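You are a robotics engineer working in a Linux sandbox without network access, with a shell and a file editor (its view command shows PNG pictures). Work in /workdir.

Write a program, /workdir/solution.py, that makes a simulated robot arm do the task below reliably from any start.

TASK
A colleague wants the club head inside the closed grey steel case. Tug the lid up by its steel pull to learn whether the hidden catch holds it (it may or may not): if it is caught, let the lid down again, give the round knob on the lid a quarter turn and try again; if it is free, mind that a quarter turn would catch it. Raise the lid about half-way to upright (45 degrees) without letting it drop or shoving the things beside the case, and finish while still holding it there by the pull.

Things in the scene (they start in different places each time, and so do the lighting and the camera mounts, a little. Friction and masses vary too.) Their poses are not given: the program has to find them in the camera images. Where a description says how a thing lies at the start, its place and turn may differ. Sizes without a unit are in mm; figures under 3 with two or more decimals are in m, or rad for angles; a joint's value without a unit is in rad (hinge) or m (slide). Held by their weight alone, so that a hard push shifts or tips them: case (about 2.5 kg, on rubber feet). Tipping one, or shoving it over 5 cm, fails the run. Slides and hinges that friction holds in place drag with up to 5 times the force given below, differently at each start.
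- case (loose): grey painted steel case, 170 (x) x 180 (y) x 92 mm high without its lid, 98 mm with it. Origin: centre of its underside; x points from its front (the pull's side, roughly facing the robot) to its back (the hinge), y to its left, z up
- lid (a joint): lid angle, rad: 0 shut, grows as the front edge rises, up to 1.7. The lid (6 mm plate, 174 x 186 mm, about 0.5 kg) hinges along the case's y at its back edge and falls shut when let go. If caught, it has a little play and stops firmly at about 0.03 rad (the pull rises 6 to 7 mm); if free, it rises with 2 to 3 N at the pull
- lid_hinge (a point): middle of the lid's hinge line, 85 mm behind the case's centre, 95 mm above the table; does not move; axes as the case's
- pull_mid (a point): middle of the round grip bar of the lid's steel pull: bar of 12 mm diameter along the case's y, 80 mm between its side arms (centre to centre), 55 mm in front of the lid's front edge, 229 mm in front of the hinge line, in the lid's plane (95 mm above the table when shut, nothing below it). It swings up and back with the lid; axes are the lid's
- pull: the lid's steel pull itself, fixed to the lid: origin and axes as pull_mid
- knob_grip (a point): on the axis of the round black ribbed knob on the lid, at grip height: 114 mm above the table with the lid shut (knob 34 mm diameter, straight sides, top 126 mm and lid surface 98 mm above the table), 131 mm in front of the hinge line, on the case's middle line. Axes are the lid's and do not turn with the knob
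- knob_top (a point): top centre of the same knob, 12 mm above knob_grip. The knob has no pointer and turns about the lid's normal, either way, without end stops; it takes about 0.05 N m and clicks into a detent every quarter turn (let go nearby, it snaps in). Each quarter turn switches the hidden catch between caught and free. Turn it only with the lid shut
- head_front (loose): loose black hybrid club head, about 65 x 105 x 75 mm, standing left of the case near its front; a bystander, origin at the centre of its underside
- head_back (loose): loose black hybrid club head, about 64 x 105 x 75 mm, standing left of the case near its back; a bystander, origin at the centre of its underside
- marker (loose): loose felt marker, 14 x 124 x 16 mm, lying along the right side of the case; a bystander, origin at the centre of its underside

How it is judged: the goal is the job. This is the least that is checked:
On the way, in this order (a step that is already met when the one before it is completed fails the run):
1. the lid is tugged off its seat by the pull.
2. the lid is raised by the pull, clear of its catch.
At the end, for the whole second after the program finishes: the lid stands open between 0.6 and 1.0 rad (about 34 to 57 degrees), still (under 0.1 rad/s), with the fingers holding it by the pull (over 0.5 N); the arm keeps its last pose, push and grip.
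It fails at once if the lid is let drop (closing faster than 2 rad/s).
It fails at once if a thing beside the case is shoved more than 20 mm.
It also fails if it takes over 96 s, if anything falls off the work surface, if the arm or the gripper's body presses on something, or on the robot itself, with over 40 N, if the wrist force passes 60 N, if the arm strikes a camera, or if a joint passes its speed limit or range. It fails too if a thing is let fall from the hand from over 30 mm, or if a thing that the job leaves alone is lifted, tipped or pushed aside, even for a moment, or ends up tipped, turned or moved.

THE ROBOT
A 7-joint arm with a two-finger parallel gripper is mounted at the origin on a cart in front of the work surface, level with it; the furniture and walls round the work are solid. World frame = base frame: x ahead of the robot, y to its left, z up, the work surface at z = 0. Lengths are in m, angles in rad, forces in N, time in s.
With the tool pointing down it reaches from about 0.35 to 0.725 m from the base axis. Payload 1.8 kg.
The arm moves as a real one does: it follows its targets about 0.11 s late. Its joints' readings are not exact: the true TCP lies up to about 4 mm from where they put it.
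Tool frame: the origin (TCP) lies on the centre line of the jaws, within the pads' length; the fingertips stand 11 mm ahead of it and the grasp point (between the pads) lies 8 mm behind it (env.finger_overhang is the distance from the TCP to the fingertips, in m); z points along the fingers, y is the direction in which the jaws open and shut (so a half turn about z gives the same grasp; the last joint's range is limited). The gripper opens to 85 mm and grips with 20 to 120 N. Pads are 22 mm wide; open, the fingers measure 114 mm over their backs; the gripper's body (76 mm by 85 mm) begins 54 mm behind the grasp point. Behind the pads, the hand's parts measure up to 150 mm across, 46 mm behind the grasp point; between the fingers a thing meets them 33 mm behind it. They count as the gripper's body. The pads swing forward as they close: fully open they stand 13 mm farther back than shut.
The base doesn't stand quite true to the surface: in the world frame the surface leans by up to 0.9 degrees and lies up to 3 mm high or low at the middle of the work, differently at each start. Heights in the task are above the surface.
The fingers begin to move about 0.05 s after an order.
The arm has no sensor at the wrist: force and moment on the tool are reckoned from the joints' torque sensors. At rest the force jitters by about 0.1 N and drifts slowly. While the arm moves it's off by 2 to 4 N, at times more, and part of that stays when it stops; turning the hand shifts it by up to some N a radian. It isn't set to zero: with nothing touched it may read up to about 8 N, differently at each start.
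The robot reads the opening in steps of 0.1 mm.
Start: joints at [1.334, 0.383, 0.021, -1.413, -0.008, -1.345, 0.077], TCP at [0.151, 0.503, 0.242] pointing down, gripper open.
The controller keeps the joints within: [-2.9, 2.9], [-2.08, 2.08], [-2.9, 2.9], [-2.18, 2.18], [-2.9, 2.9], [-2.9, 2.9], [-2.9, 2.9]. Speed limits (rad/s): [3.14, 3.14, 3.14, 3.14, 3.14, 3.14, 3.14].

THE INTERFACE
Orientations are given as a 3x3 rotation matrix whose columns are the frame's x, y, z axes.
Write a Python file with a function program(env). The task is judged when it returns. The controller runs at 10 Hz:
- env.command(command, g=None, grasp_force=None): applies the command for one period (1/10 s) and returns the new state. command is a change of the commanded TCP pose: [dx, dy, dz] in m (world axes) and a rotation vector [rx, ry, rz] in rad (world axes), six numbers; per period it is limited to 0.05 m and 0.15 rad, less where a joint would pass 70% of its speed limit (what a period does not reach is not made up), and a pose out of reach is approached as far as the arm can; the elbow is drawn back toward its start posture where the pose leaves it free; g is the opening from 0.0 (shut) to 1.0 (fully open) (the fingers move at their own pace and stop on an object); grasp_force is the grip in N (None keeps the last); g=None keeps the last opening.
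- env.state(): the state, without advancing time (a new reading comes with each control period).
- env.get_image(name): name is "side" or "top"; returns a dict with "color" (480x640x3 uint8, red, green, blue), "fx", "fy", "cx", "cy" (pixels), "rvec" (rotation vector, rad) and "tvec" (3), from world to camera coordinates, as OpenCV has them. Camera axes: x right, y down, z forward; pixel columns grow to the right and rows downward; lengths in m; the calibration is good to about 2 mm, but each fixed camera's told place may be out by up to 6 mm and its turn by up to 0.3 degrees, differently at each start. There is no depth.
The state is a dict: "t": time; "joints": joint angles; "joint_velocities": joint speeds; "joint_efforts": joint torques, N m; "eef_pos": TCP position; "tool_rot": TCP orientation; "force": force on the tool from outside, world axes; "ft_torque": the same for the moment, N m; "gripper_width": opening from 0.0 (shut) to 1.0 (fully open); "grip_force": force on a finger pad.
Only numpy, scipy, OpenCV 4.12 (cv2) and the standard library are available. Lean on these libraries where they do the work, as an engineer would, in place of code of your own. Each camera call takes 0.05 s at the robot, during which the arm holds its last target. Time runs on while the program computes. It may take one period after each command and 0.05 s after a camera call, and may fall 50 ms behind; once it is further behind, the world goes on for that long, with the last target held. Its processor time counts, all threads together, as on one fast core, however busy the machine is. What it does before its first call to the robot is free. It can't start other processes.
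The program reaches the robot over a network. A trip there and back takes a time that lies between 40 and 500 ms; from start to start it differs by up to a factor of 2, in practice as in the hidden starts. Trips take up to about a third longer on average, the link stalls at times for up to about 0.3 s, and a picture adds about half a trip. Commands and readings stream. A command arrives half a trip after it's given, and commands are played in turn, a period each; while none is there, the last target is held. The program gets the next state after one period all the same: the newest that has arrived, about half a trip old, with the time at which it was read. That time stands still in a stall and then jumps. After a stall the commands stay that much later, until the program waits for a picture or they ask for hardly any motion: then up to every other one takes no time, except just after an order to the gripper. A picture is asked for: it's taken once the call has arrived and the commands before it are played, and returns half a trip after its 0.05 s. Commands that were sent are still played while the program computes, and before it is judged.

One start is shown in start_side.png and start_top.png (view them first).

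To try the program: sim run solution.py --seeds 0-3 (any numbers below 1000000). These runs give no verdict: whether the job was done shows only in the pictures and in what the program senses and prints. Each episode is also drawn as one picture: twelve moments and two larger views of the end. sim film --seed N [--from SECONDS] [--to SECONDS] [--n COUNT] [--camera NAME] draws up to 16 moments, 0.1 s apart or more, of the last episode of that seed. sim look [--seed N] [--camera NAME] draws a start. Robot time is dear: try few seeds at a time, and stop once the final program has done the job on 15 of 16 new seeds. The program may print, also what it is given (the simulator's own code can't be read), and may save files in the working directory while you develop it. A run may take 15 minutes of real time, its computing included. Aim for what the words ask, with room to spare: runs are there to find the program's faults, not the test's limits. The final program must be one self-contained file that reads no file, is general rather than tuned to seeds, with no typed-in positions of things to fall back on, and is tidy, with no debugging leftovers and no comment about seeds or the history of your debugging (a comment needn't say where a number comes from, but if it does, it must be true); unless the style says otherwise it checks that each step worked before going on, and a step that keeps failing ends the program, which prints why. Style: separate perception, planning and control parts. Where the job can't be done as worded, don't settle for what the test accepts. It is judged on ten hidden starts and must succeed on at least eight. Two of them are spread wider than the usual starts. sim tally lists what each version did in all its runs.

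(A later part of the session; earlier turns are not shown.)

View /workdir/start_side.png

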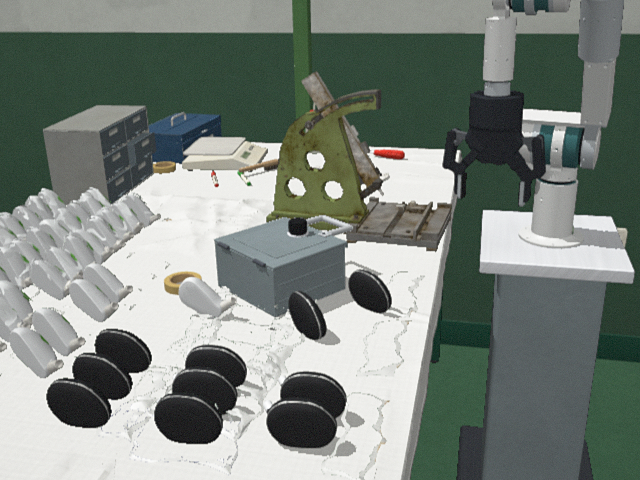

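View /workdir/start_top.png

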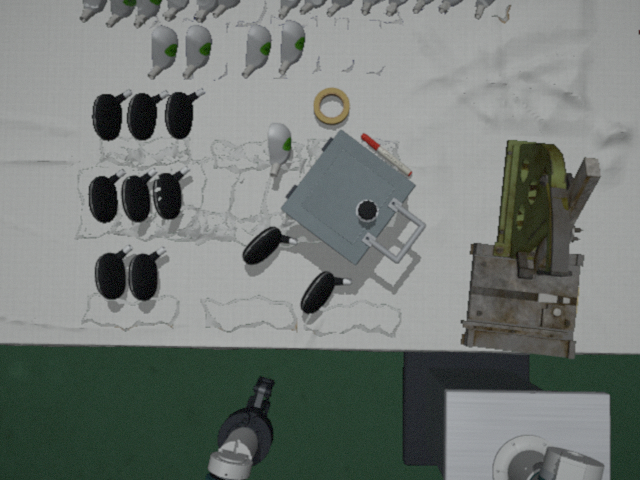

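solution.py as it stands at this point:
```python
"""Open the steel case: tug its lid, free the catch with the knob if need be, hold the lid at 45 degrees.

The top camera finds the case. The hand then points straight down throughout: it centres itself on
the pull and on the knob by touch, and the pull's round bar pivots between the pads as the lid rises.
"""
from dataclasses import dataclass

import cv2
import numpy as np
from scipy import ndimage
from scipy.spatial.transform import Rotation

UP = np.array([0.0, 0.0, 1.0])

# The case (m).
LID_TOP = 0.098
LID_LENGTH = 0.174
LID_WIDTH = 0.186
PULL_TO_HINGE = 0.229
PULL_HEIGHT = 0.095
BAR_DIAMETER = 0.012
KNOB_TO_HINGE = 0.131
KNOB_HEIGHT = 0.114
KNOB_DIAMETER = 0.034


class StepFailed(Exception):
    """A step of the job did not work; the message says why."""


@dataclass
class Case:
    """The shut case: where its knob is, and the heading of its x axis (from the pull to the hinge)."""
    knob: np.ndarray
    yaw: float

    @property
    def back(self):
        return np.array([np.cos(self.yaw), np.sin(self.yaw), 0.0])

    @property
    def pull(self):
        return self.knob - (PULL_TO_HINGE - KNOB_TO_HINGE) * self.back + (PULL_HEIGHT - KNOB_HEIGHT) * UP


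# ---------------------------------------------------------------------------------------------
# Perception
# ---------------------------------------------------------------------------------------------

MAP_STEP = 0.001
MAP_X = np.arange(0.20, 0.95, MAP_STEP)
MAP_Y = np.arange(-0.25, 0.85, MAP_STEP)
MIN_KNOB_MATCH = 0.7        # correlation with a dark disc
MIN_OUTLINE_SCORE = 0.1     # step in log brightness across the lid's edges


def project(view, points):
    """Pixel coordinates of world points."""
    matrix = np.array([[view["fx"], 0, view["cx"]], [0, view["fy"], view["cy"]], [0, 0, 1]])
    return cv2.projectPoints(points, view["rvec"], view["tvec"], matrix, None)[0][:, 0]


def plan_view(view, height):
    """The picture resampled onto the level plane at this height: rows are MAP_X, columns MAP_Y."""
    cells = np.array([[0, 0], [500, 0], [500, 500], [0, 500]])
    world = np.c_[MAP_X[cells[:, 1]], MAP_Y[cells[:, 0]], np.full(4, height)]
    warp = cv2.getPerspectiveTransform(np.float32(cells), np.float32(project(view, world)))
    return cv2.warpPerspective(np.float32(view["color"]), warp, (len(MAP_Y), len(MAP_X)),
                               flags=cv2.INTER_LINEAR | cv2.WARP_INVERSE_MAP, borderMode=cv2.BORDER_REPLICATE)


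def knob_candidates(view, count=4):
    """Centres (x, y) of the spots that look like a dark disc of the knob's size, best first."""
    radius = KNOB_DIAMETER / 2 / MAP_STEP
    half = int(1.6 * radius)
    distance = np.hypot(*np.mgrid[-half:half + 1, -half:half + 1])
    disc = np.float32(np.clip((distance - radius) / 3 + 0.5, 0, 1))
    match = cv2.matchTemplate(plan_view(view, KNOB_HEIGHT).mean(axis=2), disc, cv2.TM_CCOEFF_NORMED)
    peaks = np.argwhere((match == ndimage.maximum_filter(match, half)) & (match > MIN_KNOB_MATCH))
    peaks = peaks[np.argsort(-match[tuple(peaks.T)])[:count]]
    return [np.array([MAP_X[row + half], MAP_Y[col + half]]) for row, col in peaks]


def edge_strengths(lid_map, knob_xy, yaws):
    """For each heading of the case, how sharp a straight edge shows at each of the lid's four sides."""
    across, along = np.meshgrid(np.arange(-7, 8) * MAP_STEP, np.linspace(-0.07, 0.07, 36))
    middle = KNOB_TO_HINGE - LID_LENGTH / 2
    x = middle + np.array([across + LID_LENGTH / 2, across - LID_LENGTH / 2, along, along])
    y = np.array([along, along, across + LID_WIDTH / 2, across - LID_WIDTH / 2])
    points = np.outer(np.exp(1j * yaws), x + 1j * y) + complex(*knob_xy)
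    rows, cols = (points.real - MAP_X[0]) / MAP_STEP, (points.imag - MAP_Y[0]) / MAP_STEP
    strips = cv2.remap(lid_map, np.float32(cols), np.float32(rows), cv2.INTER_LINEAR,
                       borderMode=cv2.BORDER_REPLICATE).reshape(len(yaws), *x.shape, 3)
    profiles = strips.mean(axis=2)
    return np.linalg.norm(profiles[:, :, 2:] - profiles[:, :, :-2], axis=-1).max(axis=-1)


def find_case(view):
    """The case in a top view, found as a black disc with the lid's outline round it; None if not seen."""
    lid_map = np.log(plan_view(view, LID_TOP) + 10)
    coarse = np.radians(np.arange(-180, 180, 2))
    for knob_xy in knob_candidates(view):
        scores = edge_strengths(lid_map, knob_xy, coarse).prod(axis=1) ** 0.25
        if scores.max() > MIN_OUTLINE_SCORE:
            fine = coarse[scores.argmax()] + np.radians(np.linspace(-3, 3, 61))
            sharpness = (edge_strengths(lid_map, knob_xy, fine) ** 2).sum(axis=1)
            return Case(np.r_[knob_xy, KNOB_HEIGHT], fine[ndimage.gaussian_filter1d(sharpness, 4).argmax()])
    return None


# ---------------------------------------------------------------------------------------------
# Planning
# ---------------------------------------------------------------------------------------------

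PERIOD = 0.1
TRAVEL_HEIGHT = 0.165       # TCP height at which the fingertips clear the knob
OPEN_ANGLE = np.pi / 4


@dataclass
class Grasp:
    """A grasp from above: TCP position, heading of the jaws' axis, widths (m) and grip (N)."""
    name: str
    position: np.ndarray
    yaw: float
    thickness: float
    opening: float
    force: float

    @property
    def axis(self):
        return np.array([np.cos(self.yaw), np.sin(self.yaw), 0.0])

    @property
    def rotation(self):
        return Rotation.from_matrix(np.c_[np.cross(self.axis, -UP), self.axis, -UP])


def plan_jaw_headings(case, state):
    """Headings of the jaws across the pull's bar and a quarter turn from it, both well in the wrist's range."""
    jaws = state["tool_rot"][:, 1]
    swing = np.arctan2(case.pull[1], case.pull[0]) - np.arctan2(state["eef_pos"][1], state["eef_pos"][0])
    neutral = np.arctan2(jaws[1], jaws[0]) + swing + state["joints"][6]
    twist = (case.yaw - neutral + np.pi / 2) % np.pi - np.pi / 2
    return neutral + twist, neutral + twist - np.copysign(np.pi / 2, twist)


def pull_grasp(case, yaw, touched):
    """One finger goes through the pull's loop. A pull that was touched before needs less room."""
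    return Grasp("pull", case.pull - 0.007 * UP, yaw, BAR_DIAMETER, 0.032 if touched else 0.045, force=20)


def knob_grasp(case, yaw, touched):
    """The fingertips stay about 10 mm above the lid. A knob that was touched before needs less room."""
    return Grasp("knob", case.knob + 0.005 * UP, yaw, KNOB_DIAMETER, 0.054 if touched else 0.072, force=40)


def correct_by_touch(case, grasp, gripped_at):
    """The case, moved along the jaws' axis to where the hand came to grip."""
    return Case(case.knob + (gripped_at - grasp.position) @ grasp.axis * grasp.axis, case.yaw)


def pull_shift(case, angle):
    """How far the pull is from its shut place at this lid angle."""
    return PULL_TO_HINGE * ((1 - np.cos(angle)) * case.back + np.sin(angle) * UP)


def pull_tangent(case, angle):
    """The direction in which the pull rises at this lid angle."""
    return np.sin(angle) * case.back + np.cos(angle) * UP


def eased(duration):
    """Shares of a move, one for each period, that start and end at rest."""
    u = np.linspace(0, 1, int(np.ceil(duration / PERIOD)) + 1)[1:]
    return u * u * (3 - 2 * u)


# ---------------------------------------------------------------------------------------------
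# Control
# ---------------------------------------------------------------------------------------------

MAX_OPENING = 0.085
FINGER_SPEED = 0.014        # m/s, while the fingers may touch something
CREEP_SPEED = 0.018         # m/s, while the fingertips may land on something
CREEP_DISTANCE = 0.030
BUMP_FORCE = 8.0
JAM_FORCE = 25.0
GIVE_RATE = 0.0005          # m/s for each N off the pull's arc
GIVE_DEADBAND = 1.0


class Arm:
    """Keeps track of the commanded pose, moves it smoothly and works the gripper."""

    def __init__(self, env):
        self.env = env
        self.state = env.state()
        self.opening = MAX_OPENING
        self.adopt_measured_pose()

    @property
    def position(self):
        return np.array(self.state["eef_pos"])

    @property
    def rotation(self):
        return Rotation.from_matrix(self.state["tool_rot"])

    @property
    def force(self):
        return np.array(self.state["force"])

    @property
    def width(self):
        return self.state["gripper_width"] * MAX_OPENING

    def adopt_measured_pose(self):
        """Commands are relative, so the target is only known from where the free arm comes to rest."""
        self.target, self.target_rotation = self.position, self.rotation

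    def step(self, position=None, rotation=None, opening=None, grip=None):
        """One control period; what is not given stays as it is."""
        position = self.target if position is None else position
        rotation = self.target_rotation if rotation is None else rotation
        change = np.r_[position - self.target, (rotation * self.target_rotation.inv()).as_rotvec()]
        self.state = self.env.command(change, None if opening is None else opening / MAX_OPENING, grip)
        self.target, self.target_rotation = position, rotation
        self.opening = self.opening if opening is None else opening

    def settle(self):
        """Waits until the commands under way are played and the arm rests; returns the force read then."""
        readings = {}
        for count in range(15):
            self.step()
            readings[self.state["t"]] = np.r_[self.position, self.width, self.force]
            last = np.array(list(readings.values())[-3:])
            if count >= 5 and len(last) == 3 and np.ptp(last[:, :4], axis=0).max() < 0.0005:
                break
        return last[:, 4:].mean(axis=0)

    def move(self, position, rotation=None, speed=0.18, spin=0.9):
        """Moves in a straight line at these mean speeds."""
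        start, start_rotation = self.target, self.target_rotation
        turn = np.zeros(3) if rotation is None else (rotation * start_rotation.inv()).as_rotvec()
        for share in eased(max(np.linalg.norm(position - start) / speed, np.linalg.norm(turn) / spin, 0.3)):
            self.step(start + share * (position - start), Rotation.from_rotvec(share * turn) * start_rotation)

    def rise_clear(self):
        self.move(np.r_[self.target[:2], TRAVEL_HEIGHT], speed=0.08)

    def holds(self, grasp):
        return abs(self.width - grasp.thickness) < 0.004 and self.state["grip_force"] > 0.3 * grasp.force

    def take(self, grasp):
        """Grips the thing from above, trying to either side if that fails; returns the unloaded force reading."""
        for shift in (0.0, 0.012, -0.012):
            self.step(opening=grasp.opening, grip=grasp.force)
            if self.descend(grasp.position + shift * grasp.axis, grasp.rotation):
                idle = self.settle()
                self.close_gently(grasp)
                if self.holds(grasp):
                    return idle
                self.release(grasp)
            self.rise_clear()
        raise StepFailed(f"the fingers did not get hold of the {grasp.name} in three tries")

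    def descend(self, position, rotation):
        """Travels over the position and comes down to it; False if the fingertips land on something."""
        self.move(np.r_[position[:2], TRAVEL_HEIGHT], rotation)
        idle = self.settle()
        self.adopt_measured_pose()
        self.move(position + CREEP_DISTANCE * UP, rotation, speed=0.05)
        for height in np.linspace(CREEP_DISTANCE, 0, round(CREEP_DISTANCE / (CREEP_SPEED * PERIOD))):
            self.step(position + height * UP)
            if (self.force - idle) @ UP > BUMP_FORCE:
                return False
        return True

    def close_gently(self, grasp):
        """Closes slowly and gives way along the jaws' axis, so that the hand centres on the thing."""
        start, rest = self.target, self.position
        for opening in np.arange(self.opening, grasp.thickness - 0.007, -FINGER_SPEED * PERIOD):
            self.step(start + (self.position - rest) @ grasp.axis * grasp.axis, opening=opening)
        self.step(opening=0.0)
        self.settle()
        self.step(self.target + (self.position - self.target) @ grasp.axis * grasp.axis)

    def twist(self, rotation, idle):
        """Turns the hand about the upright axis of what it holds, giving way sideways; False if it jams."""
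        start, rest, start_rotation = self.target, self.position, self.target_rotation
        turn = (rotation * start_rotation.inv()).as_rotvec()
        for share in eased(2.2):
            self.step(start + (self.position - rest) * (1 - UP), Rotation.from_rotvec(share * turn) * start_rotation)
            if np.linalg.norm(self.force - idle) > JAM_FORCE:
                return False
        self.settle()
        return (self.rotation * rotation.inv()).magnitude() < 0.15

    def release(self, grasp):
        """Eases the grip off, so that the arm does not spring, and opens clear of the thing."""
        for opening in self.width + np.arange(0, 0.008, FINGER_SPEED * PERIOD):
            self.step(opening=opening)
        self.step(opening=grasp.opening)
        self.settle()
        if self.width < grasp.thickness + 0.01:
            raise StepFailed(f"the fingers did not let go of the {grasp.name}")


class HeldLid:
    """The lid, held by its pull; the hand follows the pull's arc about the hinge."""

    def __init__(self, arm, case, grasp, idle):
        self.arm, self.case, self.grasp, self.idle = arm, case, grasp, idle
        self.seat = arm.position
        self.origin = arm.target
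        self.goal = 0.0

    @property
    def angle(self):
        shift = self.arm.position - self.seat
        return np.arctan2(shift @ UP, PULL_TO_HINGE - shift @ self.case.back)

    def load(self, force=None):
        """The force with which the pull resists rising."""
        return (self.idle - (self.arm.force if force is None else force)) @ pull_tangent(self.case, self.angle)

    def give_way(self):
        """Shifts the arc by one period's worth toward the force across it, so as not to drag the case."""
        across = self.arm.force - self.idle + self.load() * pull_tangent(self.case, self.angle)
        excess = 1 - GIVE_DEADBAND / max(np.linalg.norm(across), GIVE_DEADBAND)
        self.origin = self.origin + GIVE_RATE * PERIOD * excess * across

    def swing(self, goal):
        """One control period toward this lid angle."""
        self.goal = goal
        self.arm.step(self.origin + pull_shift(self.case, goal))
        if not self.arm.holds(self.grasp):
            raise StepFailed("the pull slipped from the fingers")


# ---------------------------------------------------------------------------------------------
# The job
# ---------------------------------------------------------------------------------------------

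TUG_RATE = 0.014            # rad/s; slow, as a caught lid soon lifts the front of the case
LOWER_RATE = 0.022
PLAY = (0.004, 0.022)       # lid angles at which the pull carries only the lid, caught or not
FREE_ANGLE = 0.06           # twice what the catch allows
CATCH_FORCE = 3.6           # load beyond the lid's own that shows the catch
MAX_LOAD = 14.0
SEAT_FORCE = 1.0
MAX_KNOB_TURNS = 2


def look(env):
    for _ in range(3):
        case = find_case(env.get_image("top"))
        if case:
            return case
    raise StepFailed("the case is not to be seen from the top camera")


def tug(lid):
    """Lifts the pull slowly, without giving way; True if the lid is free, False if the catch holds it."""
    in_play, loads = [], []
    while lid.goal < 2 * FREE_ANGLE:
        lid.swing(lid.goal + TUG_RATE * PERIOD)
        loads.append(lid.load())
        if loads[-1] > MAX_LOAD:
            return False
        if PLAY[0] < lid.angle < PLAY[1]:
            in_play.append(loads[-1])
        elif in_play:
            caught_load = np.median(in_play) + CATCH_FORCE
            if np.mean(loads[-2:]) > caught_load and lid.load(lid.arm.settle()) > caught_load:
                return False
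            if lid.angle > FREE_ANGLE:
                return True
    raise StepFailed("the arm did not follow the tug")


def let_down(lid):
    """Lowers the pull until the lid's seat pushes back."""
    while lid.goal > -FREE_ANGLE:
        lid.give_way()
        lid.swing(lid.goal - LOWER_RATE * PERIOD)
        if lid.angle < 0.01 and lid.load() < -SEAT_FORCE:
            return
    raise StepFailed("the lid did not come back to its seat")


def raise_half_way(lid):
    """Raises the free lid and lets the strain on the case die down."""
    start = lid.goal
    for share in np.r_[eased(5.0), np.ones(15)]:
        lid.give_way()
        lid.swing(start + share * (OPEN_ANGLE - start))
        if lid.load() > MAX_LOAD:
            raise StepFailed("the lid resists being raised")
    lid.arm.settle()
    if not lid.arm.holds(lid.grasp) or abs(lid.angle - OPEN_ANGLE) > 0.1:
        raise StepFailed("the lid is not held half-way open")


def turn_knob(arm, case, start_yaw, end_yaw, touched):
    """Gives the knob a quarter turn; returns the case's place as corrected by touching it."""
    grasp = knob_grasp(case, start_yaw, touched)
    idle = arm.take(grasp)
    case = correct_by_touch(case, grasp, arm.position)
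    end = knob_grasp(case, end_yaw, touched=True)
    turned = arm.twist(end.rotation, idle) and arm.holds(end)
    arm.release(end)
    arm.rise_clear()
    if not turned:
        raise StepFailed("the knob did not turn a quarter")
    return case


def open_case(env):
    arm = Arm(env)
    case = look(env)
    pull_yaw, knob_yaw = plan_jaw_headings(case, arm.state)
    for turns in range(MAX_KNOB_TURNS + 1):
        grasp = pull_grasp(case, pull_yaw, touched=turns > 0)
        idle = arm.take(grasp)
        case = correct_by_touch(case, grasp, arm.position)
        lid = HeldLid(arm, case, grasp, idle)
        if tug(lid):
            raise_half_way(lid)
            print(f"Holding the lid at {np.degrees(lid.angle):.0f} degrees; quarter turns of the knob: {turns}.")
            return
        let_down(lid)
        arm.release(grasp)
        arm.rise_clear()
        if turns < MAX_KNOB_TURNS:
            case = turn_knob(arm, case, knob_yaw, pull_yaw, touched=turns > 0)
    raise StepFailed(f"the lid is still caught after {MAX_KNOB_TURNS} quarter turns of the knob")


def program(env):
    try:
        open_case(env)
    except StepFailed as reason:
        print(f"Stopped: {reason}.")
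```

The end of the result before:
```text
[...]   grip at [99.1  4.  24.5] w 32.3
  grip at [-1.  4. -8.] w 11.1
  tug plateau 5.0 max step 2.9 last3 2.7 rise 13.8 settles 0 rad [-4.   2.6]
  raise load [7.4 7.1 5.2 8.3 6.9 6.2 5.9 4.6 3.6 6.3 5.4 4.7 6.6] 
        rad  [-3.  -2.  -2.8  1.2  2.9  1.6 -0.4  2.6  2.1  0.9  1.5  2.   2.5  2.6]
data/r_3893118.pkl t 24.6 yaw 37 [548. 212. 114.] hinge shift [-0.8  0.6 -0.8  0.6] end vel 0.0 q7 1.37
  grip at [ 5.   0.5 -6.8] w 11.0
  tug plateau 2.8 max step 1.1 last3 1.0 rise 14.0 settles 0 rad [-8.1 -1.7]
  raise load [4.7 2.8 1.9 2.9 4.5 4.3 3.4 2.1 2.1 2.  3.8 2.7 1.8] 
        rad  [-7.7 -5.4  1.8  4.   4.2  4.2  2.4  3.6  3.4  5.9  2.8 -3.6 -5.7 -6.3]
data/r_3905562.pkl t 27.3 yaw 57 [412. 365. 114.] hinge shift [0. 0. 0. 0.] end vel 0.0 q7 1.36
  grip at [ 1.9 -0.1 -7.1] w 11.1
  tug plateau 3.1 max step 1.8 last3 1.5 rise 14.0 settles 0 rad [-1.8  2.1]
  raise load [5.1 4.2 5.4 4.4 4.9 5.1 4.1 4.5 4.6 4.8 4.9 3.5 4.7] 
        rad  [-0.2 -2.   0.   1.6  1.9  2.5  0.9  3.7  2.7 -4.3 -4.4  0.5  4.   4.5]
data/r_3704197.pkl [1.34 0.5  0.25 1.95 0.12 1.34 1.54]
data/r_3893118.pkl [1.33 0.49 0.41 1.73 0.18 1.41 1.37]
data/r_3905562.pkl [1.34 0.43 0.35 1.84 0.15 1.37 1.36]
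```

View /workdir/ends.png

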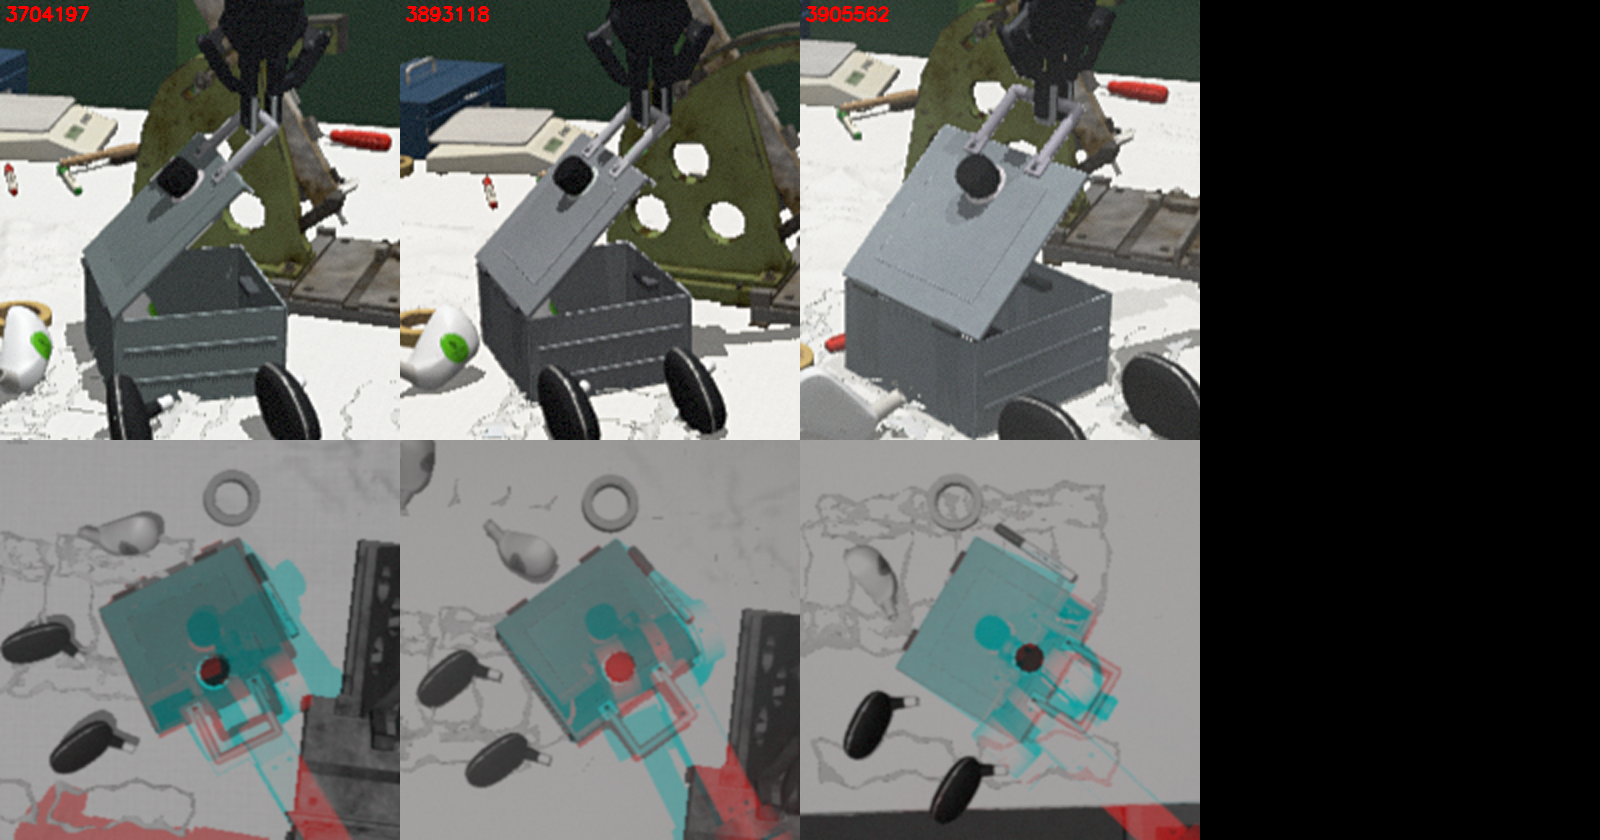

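```bash
cd /workdir; python3 - <<'E'
import pickle,numpy as np
np.set_printoptions(precision=1,suppress=True,linewidth=170)
d=pickle.load(open('data/r_3905562.pkl','rb'));L=d['log'];b=d['back'];B=np.array([b,np.cross([0,0,1],b),[0,0,1]])
for i in range(40,130,3): l=L[i];print(i,l['tag'][1:3],B@(l['eef_pos']-d['pull'])*1e3,B@(l['cmd']-d['pull'])*1e3,B@(l['force']-L[30]['force']))
d=pickle.load(open('data/r_3704197.pkl','rb'));L=d['log'];V=np.array([l['joint_velocities'] for l in L])
for i in np.argsort(-np.abs(V).max(1))[:5]: print(i,L[i]['tag'],V[i],np.diff([l['t'] for l in L[i-4:i+3]]))
E
```

```text
40 ['move', 'descend'] [22.1 -3.  48.1] [21.1 -0.1 24.4] [-1.2 -1.1 -0.5]
43 ['descend', 'take'] [21.3 -1.  30.5] [21.  -0.  21.1] [-0.6 -0.7 -1.7]
46 ['descend', 'take'] [20.9 -0.4 23. ] [21.  -0.  15.5] [0.3 0.2 0.3]
49 ['descend', 'take'] [20.9 -0.3 18.4] [21.  -0.   9.9] [-1.1 -0.7 -0.8]
52 ['move', 'rise_clear'] [20.8 -0.5 16.2] [21.  -0.   8.9] [-2.3  2.4 16.4]
55 ['move', 'rise_clear'] [20.5 -0.7 15. ] [21.  -0.  38.1] [-7.   7.2 38.1]
58 ['move', 'rise_clear'] [16.8  1.3 18.2] [21.  -0.  67.3] [-0.6  1.8 -3.6]
61 ['move', 'descend'] [20.7 -0.2 54.6] [17.9 -0.  70. ] [-1.7  1.1 -2.4]
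64 ['settle', 'descend'] [20.9 -0.  69.8] [ 9. -0. 70.] [-0.6 -2.1 -1.8]
67 ['settle', 'descend'] [10.1 -0.2 71.2] [ 9. -0. 70.] [-0.8  1.  -1.2]
70 ['settle', 'descend'] [ 8.7 -0.3 70.3] [ 9. -0. 70.] [ 1.  -1.5 -0.6]
73 ['move', 'descend'] [ 8.8 -0.3 70.2] [ 8.8 -0.2 65.3] [ 0.7 -0.8 -1.7]
76 ['move', 'descend'] [ 8.9 -0.3 69.6] [ 8.9 -0.1 46.6] [ 1.7  0.3 -1. ]
79 ['move', 'descend'] [ 9.1 -0.4 57.3] [ 9.  -0.  27.9] [ 0.7 -0.1 -0.4]
82 ['descend', 'take'] [ 9.  -0.3 35.9] [ 9. -0. 23.] [-0.6 -0.3 -2. ]
85 ['descend', 'take'] [ 9.  -0.1 23.6] [ 9.  -0.  17.4] [-3.4 -0.8 -1.3]
88 ['descend', 'take'] [ 9.2  0.  19.9] [ 9.  -0.  11.7] [-0.   0.3  0.2]
91 ['descend', 'take'] [ 9.1  0.  14.3] [ 9.  -0.   6.1] [-1.1  1.2  0.2]
94 ['descend', 'take'] [ 9.1 -0.1  8.7] [ 9.  -0.   0.5] [-1.6 -0.4 -2.4]
97 ['descend', 'take'] [ 9.1 -0.1  3. ] [ 9.  -0.  -5.1] [-0.7  1.3 -1.4]
100 ['settle', 'take'] [ 9.1 -0.1 -2.6] [ 9. -0. -7.] [-1.8  1.5  0.1]
103 ['settle', 'take'] [ 9.1 -0.1 -7. ] [ 9. -0. -7.] [-0.5  0.9 -0.9]
106 ['close_gently', 'take'] [ 9.1 -0.1 -7.2] [ 9. -0. -7.] [-0.1  1.6 -0.9]
109 ['close_gently', 'take'] [ 9.1 -0.1 -7.2] [ 9. -0. -7.] [-0.3  1.6 -0.4]
112 ['close_gently', 'take'] [ 9.  -0.  -7.4] [ 8.9 -0.  -7. ] [-0.   2.2 -0.4]
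115 ['close_gently', 'take'] [ 8.9 -0.1 -7.5] [ 8.9 -0.  -7. ] [ 0.3  1.2 -0.6]
118 ['close_gently', 'take'] [ 8.8 -0.1 -7.6] [ 8.8 -0.  -7. ] [ 0.5  0.9 -0.6]
121 ['close_gently', 'take'] [ 8.7 -0.1 -7.7] [ 8.7 -0.  -7. ] [ 1.1  0.8 -0.7]
124 ['close_gently', 'take'] [ 7.8 -0.1 -7.3] [ 8.4 -0.  -7. ] [-2.6  1.   0.7]
127 ['close_gently', 'take'] [ 5.8 -0.2 -7.3] [ 6.4 -0.  -7. ] [-8.9  3.4  4.3]
207 ['step', 'move', 'descend', 'take', 'turn_knob', 'open_case'] [ 0.1  0.2 -0.2  0.3  0.1 -0.1  1.2] [0.1 0.1 0.1 0.1 0.1 0.1]
206 ['step', 'move', 'descend', 'take', 'turn_knob', 'open_case'] [ 0.1  0.2 -0.2  0.3  0.1 -0.1  1.2] [0.1 0.1 0.1 0.1 0.1 0.1]
208 ['step', 'move', 'descend', 'take', 'turn_knob', 'open_case'] [ 0.1  0.2 -0.2  0.3  0.1 -0.1  1.2] [0.1 0.1 0.1 0.1 0.1 0.1]
205 ['step', 'move', 'descend', 'take', 'turn_knob', 'open_case'] [ 0.1  0.2 -0.2  0.3  0.1 -0.1  1.2] [0.1 0.1 0.1 0.1 0.1 0.1]
312 ['step', 'twist', 'turn_knob', 'open_case'] [-0.1 -0.   0.1 -0.  -0.1 -0.  -1.1] [0.1 0.1 0.1 0.1 0.1 0.1]
```

```bash
cd /workdir; python3 - <<'E'
import pickle,numpy as np
np.set_printoptions(precision=3,suppress=True,linewidth=170)
d=pickle.load(open('data/r_3704197.pkl','rb'));L=d['log'];t=np.array([l['t'] for l in L])
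print([(i,L[i]['tag'][1],round(t[i+1]-t[i],2)) for i in range(len(t)-1) if abs(t[i+1]-t[i]-.1)>.06])
for i in list(range(8,30))+list(range(300,350,1)): l=L[i];print(i,round(l['t'],2),l['tag'][1],l['joints'][4:],l['joint_velocities'][4:],round(l['grip_force']))
E
```

```text
[(258, 'close_gently', np.float64(0.0)), (259, 'close_gently', np.float64(0.21)), (533, 'swing', np.float64(0.0)), (534, 'swing', np.float64(0.2))]
8 1.23 move [-0.003 -1.306 -0.053] [ 0.012  0.155 -0.556] 0
9 1.32 move [-0.001 -1.289 -0.115] [ 0.012  0.173 -0.665] 0
10 1.42 move [ 0.001 -1.273 -0.181] [ 0.017  0.186 -0.76 ] 0
11 1.52 move [ 0.003 -1.252 -0.269] [ 0.015  0.196 -0.855] 0
12 1.62 move [ 0.005 -1.232 -0.358] [ 0.016  0.197 -0.914] 0
13 1.72 move [ 0.007 -1.214 -0.445] [ 0.02   0.197 -0.978] 0
14 1.82 move [ 0.01  -1.193 -0.553] [ 0.02   0.194 -1.028] 0
15 1.92 move [ 0.012 -1.176 -0.65 ] [ 0.024  0.186 -1.066] 0
16 2.02 move [ 0.015 -1.157 -0.766] [ 0.025  0.178 -1.082] 0
17 2.12 move [ 0.018 -1.14  -0.875] [ 0.029  0.164 -1.081] 0
18 2.23 move [ 0.021 -1.124 -0.982] [ 0.035  0.153 -1.061] 0
19 2.33 move [ 0.025 -1.11  -1.085] [ 0.034  0.138 -1.019] 0
20 2.42 move [ 0.028 -1.099 -1.183] [ 0.043  0.105 -0.957] 0
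21 2.52 move [ 0.031 -1.091 -1.267] [ 0.039  0.081 -0.872] 0
22 2.62 move [ 0.034 -1.083 -1.354] [ 0.039  0.087 -0.76 ] 0
23 2.73 move [ 0.037 -1.075 -1.423] [ 0.023  0.069 -0.632] 0
24 2.83 settle [ 0.039 -1.069 -1.478] [ 0.011  0.049 -0.487] 0
25 2.92 settle [ 0.039 -1.065 -1.516] [ 0.095  0.04  -0.315] 0
26 3.02 settle [ 0.04  -1.062 -1.537] [-0.05   0.042 -0.134] 0
27 3.12 settle [ 0.041 -1.06  -1.544] [ 0.017  0.009 -0.021] 0
28 3.23 settle [ 0.041 -1.059 -1.544] [ 0.001  0.008 -0.001] 0
29 3.33 settle [ 0.041 -1.058 -1.544] [-0.002  0.005  0.016] 0
300 30.43 twist [ 0.001 -1.033  0.001] [-0.055  0.    -0.406] 40
301 30.52 twist [-0.005 -1.033 -0.046] [-0.072  0.001 -0.529] 39
302 30.62 twist [-0.013 -1.033 -0.105] [-0.065 -0.    -0.681] 40
303 30.73 twist [-0.021 -1.033 -0.174] [-0.09  -0.    -0.735] 39
304 30.82 twist [-0.03  -1.033 -0.252] [-0.093 -0.001 -0.814] 39
305 30.93 twist [-0.039 -1.033 -0.338] [-0.095  0.    -0.887] 39
306 31.02 twist [-0.049 -1.033 -0.428] [-0.099  0.    -0.926] 39
307 31.12 twist [-0.058 -1.033 -0.524] [-0.099  0.001 -0.96 ] 39
308 31.23 twist [-0.068 -1.033 -0.621] [-0.096 -0.    -0.973] 39
309 31.32 twist [-0.076 -1.033 -0.711] [-0.091 -0.002 -0.993] 40
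310 31.42 twist [-0.085 -1.033 -0.809] [-0.079 -0.001 -1.005] 40
311 31.52 twist [-0.093 -1.034 -0.914] [-0.077  0.001 -0.742] 40
312 31.62 twist [-0.1   -1.034 -1.006] [-0.064 -0.002 -1.147] 40
313 31.73 twist [-0.107 -1.034 -1.102] [-0.058 -0.    -0.858] 40
314 31.82 twist [-0.112 -1.034 -1.18 ] [-0.043  0.001 -0.737] 40
315 31.93 settle [-0.116 -1.034 -1.249] [-0.031  0.001 -0.663] 40
316 32.02 settle [-0.118 -1.034 -1.308] [-0.018  0.002 -0.526] 40
317 32.12 settle [-0.119 -1.033 -1.355] [-0.005 -0.    -0.4  ] 40
318 32.23 settle [-0.119 -1.033 -1.386] [-0.     0.001 -0.098] 40
319 32.33 settle [-0.117 -1.032 -1.391] [ 0.044  0.017 -0.116] 40
320 32.42 settle [-0.114 -1.031 -1.399] [ 0.031  0.015 -0.052] 40
321 32.52 release [-0.111 -1.029 -1.403] [ 0.029  0.017 -0.038] 40
322 32.62 release [-0.107 -1.028 -1.407] [ 0.038  0.009 -0.034] 39
323 32.72 release [-0.104 -1.027 -1.41 ] [ 0.036  0.008 -0.033] 40
324 32.83 release [-0.1   -1.026 -1.414] [ 0.034  0.003 -0.032] 40
325 32.92 release [-0.096 -1.026 -1.416] [ 0.033  0.001 -0.03 ] 40
326 33.02 release [-0.093 -1.026 -1.42 ] [ 0.012 -0.004 -0.032] 12
327 33.12 release [-0.093 -1.027 -1.436] [ 0.06   0.031 -0.02 ] 3
328 33.23 settle [-0.089 -1.028 -1.439] [ 0.077  0.035 -0.024] 2
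329 33.33 settle [-0.086 -1.028 -1.441] [ 0.04   0.005 -0.038] 2
330 33.42 settle [-0.084 -1.031 -1.441] [-0.106 -0.042  0.147] 1
331 33.52 settle [-0.087 -1.033 -1.441] [ 0.025 -0.02  -0.   ] 0
332 33.62 settle [-0.079 -1.033 -1.441] [ 0.016  0.003 -0.001] 0
333 33.73 settle [-0.073 -1.033 -1.442] [ 0.058 -0.001 -0.015] 0
334 33.83 settle [-0.068 -1.033 -1.444] [ 0.115  0.017 -0.016] 0
335 33.92 settle [-0.066 -1.032 -1.446] [ 0.012  0.003 -0.018] 0
336 34.02 settle [-0.062 -1.032 -1.447] [ 0.042  0.002 -0.019] 0
337 34.12 settle [-0.059 -1.031 -1.449] [ 0.022  0.003 -0.02 ] 0
338 34.23 move [-0.057 -1.031 -1.451] [ 0.027  0.002 -0.019] 0
339 34.33 move [-0.055 -1.031 -1.453] [ 0.021  0.001 -0.016] 0
340 34.42 move [-0.052 -1.031 -1.455] [ 0.023  0.    -0.018] 0
341 34.52 move [-0.05  -1.031 -1.456] [ 0.021  0.    -0.016] 0
342 34.62 move [-0.048 -1.031 -1.458] [ 0.029 -0.002 -0.017] 0
343 34.73 move [-0.046 -1.036 -1.46 ] [ 0.032 -0.122 -0.02 ] 0
344 34.82 take [-0.043 -1.052 -1.462] [ 0.011 -0.21  -0.02 ] 0
345 34.92 move [-0.041 -1.078 -1.464] [ 0.025 -0.265 -0.022] 0
346 35.02 move [-0.039 -1.105 -1.466] [ 0.019 -0.252 -0.019] 0
347 35.12 move [-0.037 -1.128 -1.468] [ 0.012 -0.176 -0.015] 0
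348 35.23 move [-0.035 -1.14  -1.469] [ 0.016 -0.071 -0.013] 0
349 35.33 move [-0.033 -1.143 -1.47 ] [ 0.044 -0.014 -0.014] 0
```

```bash
cd /workdir; python3 - <<'E'
s=open('solution.py').read()
s=s.replace('CATCH_FORCE = 3.6 ','CATCH_FORCE = 3.8 ').replace('eased(2.2)','eased(2.6)')
s=s.replace('''        let_down(lid)
        arm.release''','''        print(f"The catch holds the lid: {lid.load():.0f} N at {np.degrees(lid.angle):.1f} degrees.")
        let_down(lid)
        arm.release''')
open('solution.py','w').write(s)
E
sim run solution.py --seeds 2000-2007
```

```text
seed 2000: ran (58.49 s)
  peaks (forces smoothed over 0.04 s; joint_speed as a share of its limit): {'wrist_N': 10.59, 'joint_speed': 0.43}
  printed:
    The catch holds the lid: 9 N at 2.7 degrees.
    Holding the lid at 45 degrees; quarter turns of the knob: 1.
seed 2001: ran (25.07 s, 0.05 s of it while the program computed)
  peaks (forces smoothed over 0.04 s; joint_speed as a share of its limit): {'wrist_N': 9.54, 'joint_speed': 0.22}
  printed:
    Holding the lid at 45 degrees; quarter turns of the knob: 0.
seed 2002: ran (56.02 s, 0.05 s of it while the program computed)
  peaks (forces smoothed over 0.04 s; joint_speed as a share of its limit): {'wrist_N': 17.01, 'joint_speed': 0.38}
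  printed:
    The catch holds the lid: 13 N at 1.5 degrees.
    Holding the lid at 45 degrees; quarter turns of the knob: 1.
seed 2003: ran (23.19 s)
  peaks (forces smoothed over 0.04 s; joint_speed as a share of its limit): {'wrist_N': 7.73, 'joint_speed': 0.31}
  printed:
    Holding the lid at 45 degrees; quarter turns of the knob: 0.
seed 2004: ran (53.41 s)
  peaks (forces smoothed over 0.04 s; joint_speed as a share of its limit): {'wrist_N': 8.61, 'joint_speed': 0.43}
  printed:
    The catch holds the lid: 9 N at 2.1 degrees.
    Holding the lid at 45 degrees; quarter turns of the knob: 1.
seed 2005: ran (24.77 s)
  peaks (forces smoothed over 0.04 s; joint_speed as a share of its limit): {'wrist_N': 7.06, 'joint_speed': 0.15}
  printed:
    Holding the lid at 45 degrees; quarter turns of the knob: 0.
seed 2006: ran (24.56 s)
  peaks (forces smoothed over 0.04 s; joint_speed as a share of its limit): {'wrist_N': 8.05, 'joint_speed': 0.23}
  printed:
    Holding the lid at 45 degrees; quarter turns of the knob: 0.
seed 2007: ran (25.03 s)
  peaks (forces smoothed over 0.04 s; joint_speed as a share of its limit): {'wrist_N': 5.95, 'joint_speed': 0.23}
  printed:
    Holding the lid at 45 degrees; quarter turns of the knob: 0.
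seed 2000 drawn, picture: /workdir/pics/film_35_2000.png
seed 2001 drawn, picture: /workdir/pics/film_35_2001.png
seed 2002 drawn, picture: /workdir/pics/film_35_2002.png
seed 2003 drawn, picture: /workdir/pics/film_35_2003.png
seed 2004 drawn, picture: /workdir/pics/film_35_2004.png
seed 2005 drawn, picture: /workdir/pics/film_35_2005.png
seed 2006 drawn, picture: /workdir/pics/film_35_2006.png
seed 2007 drawn, picture: /workdir/pics/film_35_2007.png
8 run
```

```bash
cd /workdir; sim run solution.py --seeds 2008-2015 | grep -v drawn; python3 - <<'E'
import cv2,glob,numpy as np
T=[]
for s in range(2000,2016):
    im=cv2.imread(sorted(glob.glob(f'pics/film_*_{s}.png'))[-1])
    a=np.hstack([im[735:1015,190:430],im[715:995,760:1010]]);cv2.putText(a,str(s),(5,20),0,.7,(0,0,255),2);T.append(a)
cv2.imwrite('ends.png',np.vstack([np.hstack(T[i:i+4]) for i in range(0,16,4)]))
E
sim tally
```

View /workdir/ends.png

```text
seed 2008: ran (25.02 s)
  peaks (forces smoothed over 0.04 s; joint_speed as a share of its limit): {'wrist_N': 7.85, 'joint_speed': 0.36}
  printed:
    Holding the lid at 45 degrees; quarter turns of the knob: 0.
seed 2009: ran (24.82 s)
  peaks (forces smoothed over 0.04 s; joint_speed as a share of its limit): {'wrist_N': 9.14, 'joint_speed': 0.27}
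  printed:
    Holding the lid at 45 degrees; quarter turns of the knob: 0.
seed 2010: ran (56.13 s, 0.05 s of it while the program computed)
  peaks (forces smoothed over 0.04 s; joint_speed as a share of its limit): {'wrist_N': 17.11, 'joint_speed': 0.39}
  printed:
    The catch holds the lid: 11 N at 1.5 degrees.
    Holding the lid at 45 degrees; quarter turns of the knob: 1.
seed 2011: ran (23.92 s, 0.05 s of it while the program computed)
  peaks (forces smoothed over 0.04 s; joint_speed as a share of its limit): {'wrist_N': 8.19, 'joint_speed': 0.27}
  printed:
    Holding the lid at 45 degrees; quarter turns of the knob: 0.
seed 2012: ran (56.17 s)
  peaks (forces smoothed over 0.04 s; joint_speed as a share of its limit): {'wrist_N': 16.96, 'joint_speed': 0.37}
  printed:
    The catch holds the lid: 11 N at 2.2 degrees.
    Holding the lid at 45 degrees; quarter turns of the knob: 1.
seed 2013: ran (56.19 s)
  peaks (forces smoothed over 0.04 s; joint_speed as a share of its limit): {'wrist_N': 14.1, 'joint_speed': 0.38}
  printed:
    The catch holds the lid: 11 N at 1.6 degrees.
    Holding the lid at 45 degrees; quarter turns of the knob: 1.
seed 2014: ran (24.61 s)
  peaks (forces smoothed over 0.04 s; joint_speed as a share of its limit): {'wrist_N': 9.16, 'joint_speed': 0.34}
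  printed:
    Holding the lid at 45 degrees; quarter turns of the knob: 0.
seed 2015: ran (54.89 s)
  peaks (forces smoothed over 0.04 s; joint_speed as a share of its limit): {'wrist_N': 10.79, 'joint_speed': 0.38}
  printed:
    The catch holds the lid: 10 N at 1.9 degrees.
    Holding the lid at 45 degrees; quarter turns of the knob: 1.
8 run
version 1, grab.py: 8 runs, on seeds 0-7; peak wrist force 1 N, highest fall 0 mm, largest shift of a thing to be left alone 0 mm
version 2, exp.py: 3 runs, on seeds 0-2; peak wrist force 11 N, highest fall 0 mm, largest shift of a thing to be left alone 0 mm
version 3, dev.py: 3 runs, on seeds 0-2; peak wrist force 14 N, highest fall 0 mm, largest shift of a thing to be left alone 0 mm
version 4, dev.py: 4 runs, on seeds 1,3-5; peak wrist force 16 N, highest fall 0 mm, largest shift of a thing to be left alone 0 mm
version 5, dev.py: 6 runs, on seeds 3,5-9; peak wrist force 16 N, highest fall 0 mm, largest shift of a thing to be left alone 0 mm
version 6, dev.py: 2 runs, on seeds 125,139; peak wrist force 14 N, highest fall 0 mm, largest shift of a thing to be left alone 0 mm
version 7, dev2.py: 1 runs, on seeds 4; peak wrist force 40 N, highest fall 0 mm, largest shift of a thing to be left alone 0 mm
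version 8, solution.py as it stands: 16 runs, on seeds 2000-2015; peak wrist force 17 N, highest fall 0 mm, largest shift of a thing to be left alone 0 mm
```

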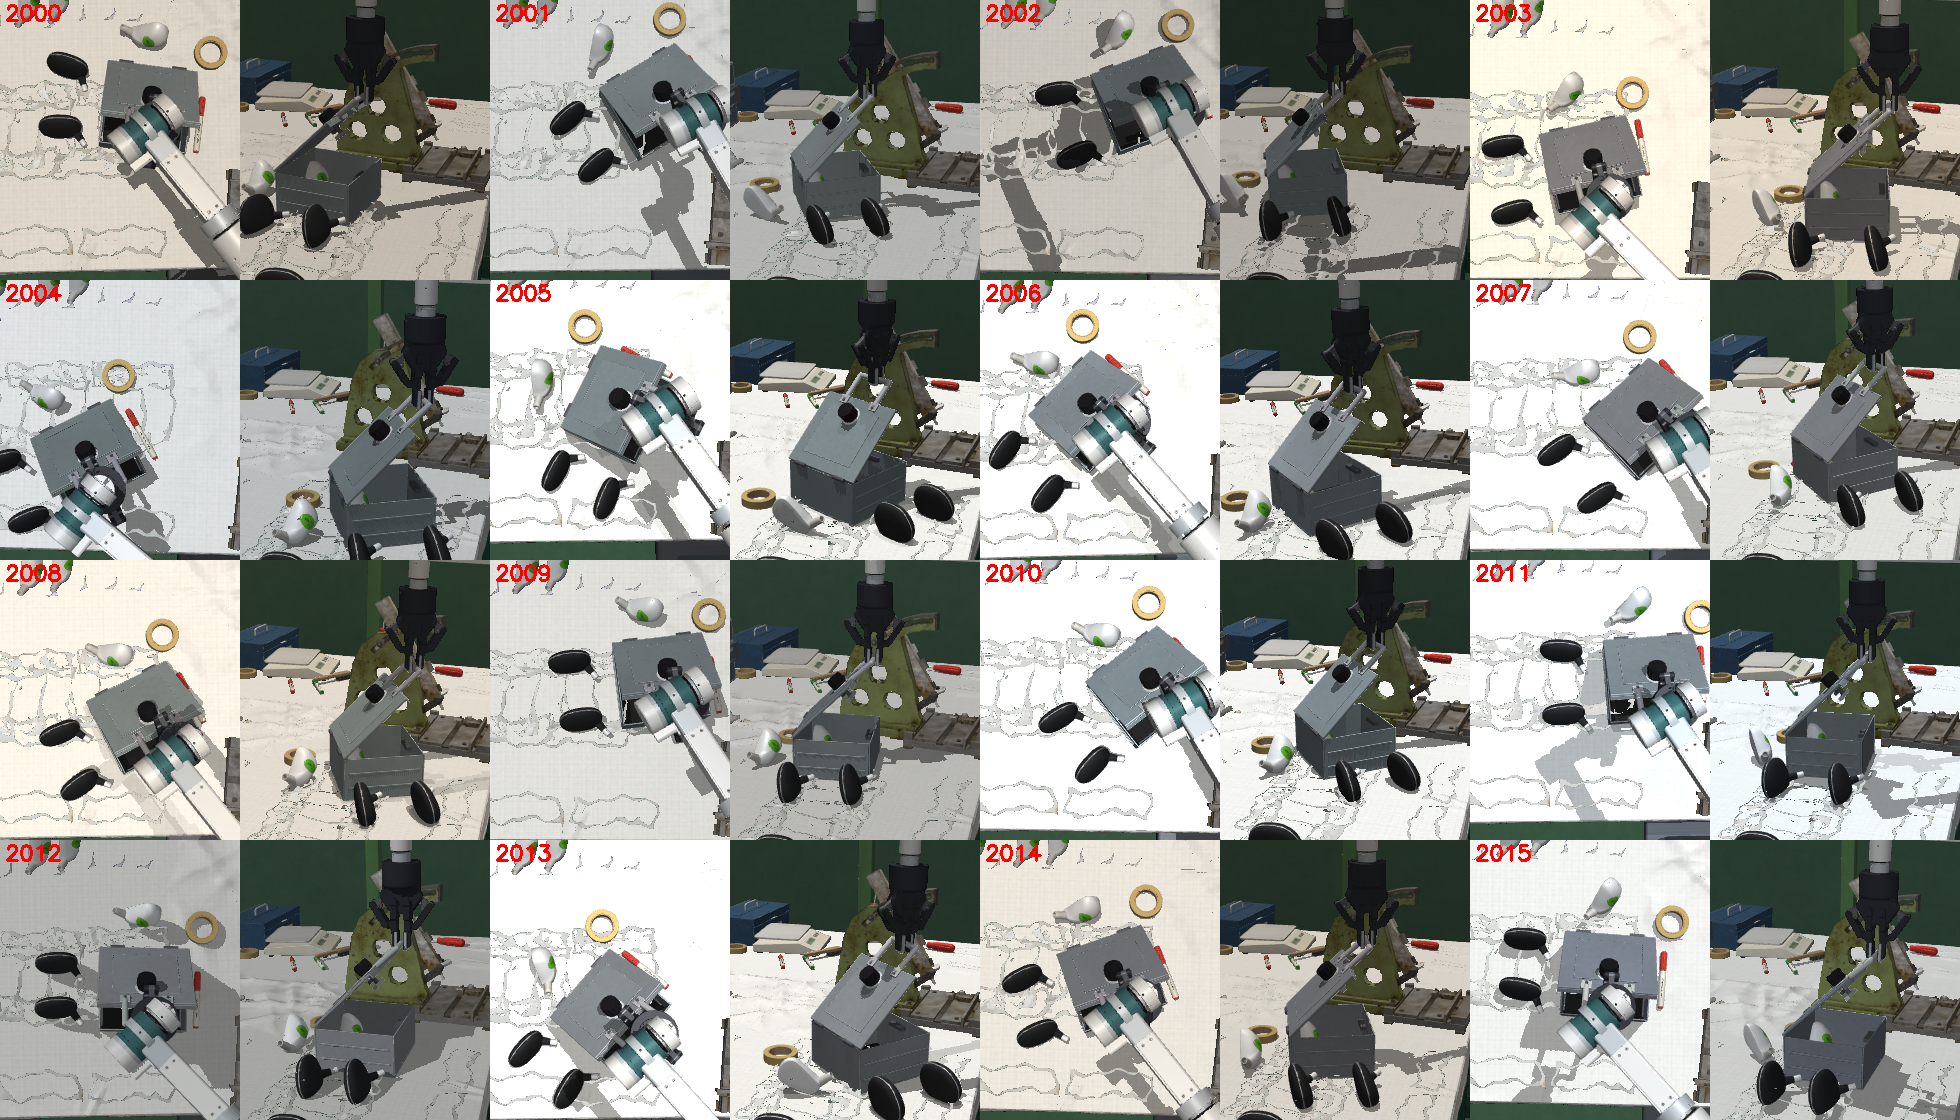

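```bash
cd /workdir; grep -n -i -E "seed|debug|pickle|open\(" solution.py; wc -l solution.py; sed -n '/^# The job/,$p' solution.py
```

```text
446 solution.py
# The job
# ---------------------------------------------------------------------------------------------

TUG_RATE = 0.014            # rad/s; slow, as a caught lid soon lifts the front of the case
LOWER_RATE = 0.022
PLAY = (0.004, 0.022)       # lid angles at which the pull carries only the lid, caught or not
FREE_ANGLE = 0.06           # twice what the catch allows
CATCH_FORCE = 3.8           # load beyond the lid's own that shows the catch
MAX_LOAD = 14.0
SEAT_FORCE = 1.0
MAX_KNOB_TURNS = 2


def look(env):
    for _ in range(3):
        case = find_case(env.get_image("top"))
        if case:
            return case
    raise StepFailed("the case is not to be seen from the top camera")


def tug(lid):
    """Lifts the pull slowly, without giving way; True if the lid is free, False if the catch holds it."""
    in_play, loads = [], []
    while lid.goal < 2 * FREE_ANGLE:
        lid.swing(lid.goal + TUG_RATE * PERIOD)
        loads.append(lid.load())
        if loads[-1] > MAX_LOAD:
            return False
        if PLAY[0] < lid.angle < PLAY[1]:
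            in_play.append(loads[-1])
        elif in_play:
            caught_load = np.median(in_play) + CATCH_FORCE
            if np.mean(loads[-2:]) > caught_load and lid.load(lid.arm.settle()) > caught_load:
                return False
            if lid.angle > FREE_ANGLE:
                return True
    raise StepFailed("the arm did not follow the tug")


def let_down(lid):
    """Lowers the pull until the lid's seat pushes back."""
    while lid.goal > -FREE_ANGLE:
        lid.give_way()
        lid.swing(lid.goal - LOWER_RATE * PERIOD)
        if lid.angle < 0.01 and lid.load() < -SEAT_FORCE:
            return
    raise StepFailed("the lid did not come back to its seat")


def raise_half_way(lid):
    """Raises the free lid and lets the strain on the case die down."""
    start = lid.goal
    for share in np.r_[eased(5.0), np.ones(15)]:
        lid.give_way()
        lid.swing(start + share * (OPEN_ANGLE - start))
        if lid.load() > MAX_LOAD:
            raise StepFailed("the lid resists being raised")
    lid.arm.settle()
    if not lid.arm.holds(lid.grasp) or abs(lid.angle - OPEN_ANGLE) > 0.1:
        raise StepFailed("the lid is not held half-way open")


def turn_knob(arm, case, start_yaw, end_yaw, touched):
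    """Gives the knob a quarter turn; returns the case's place as corrected by touching it."""
    grasp = knob_grasp(case, start_yaw, touched)
    idle = arm.take(grasp)
    case = correct_by_touch(case, grasp, arm.position)
    end = knob_grasp(case, end_yaw, touched=True)
    turned = arm.twist(end.rotation, idle) and arm.holds(end)
    arm.release(end)
    arm.rise_clear()
    if not turned:
        raise StepFailed("the knob did not turn a quarter")
    return case


def open_case(env):
    arm = Arm(env)
    case = look(env)
    pull_yaw, knob_yaw = plan_jaw_headings(case, arm.state)
    for turns in range(MAX_KNOB_TURNS + 1):
        grasp = pull_grasp(case, pull_yaw, touched=turns > 0)
        idle = arm.take(grasp)
        case = correct_by_touch(case, grasp, arm.position)
        lid = HeldLid(arm, case, grasp, idle)
        if tug(lid):
            raise_half_way(lid)
            print(f"Holding the lid at {np.degrees(lid.angle):.0f} degrees; quarter turns of the knob: {turns}.")
            return
        print(f"The catch holds the lid: {lid.load():.0f} N at {np.degrees(lid.angle):.1f} degrees.")
        let_down(lid)
        arm.release(grasp)
        arm.rise_clear()
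        if turns < MAX_KNOB_TURNS:
            case = turn_knob(arm, case, knob_yaw, pull_yaw, touched=turns > 0)
    raise StepFailed(f"the lid is still caught after {MAX_KNOB_TURNS} quarter turns of the knob")


def program(env):
    try:
        open_case(env)
    except StepFailed as reason:
        print(f"Stopped: {reason}.")
```

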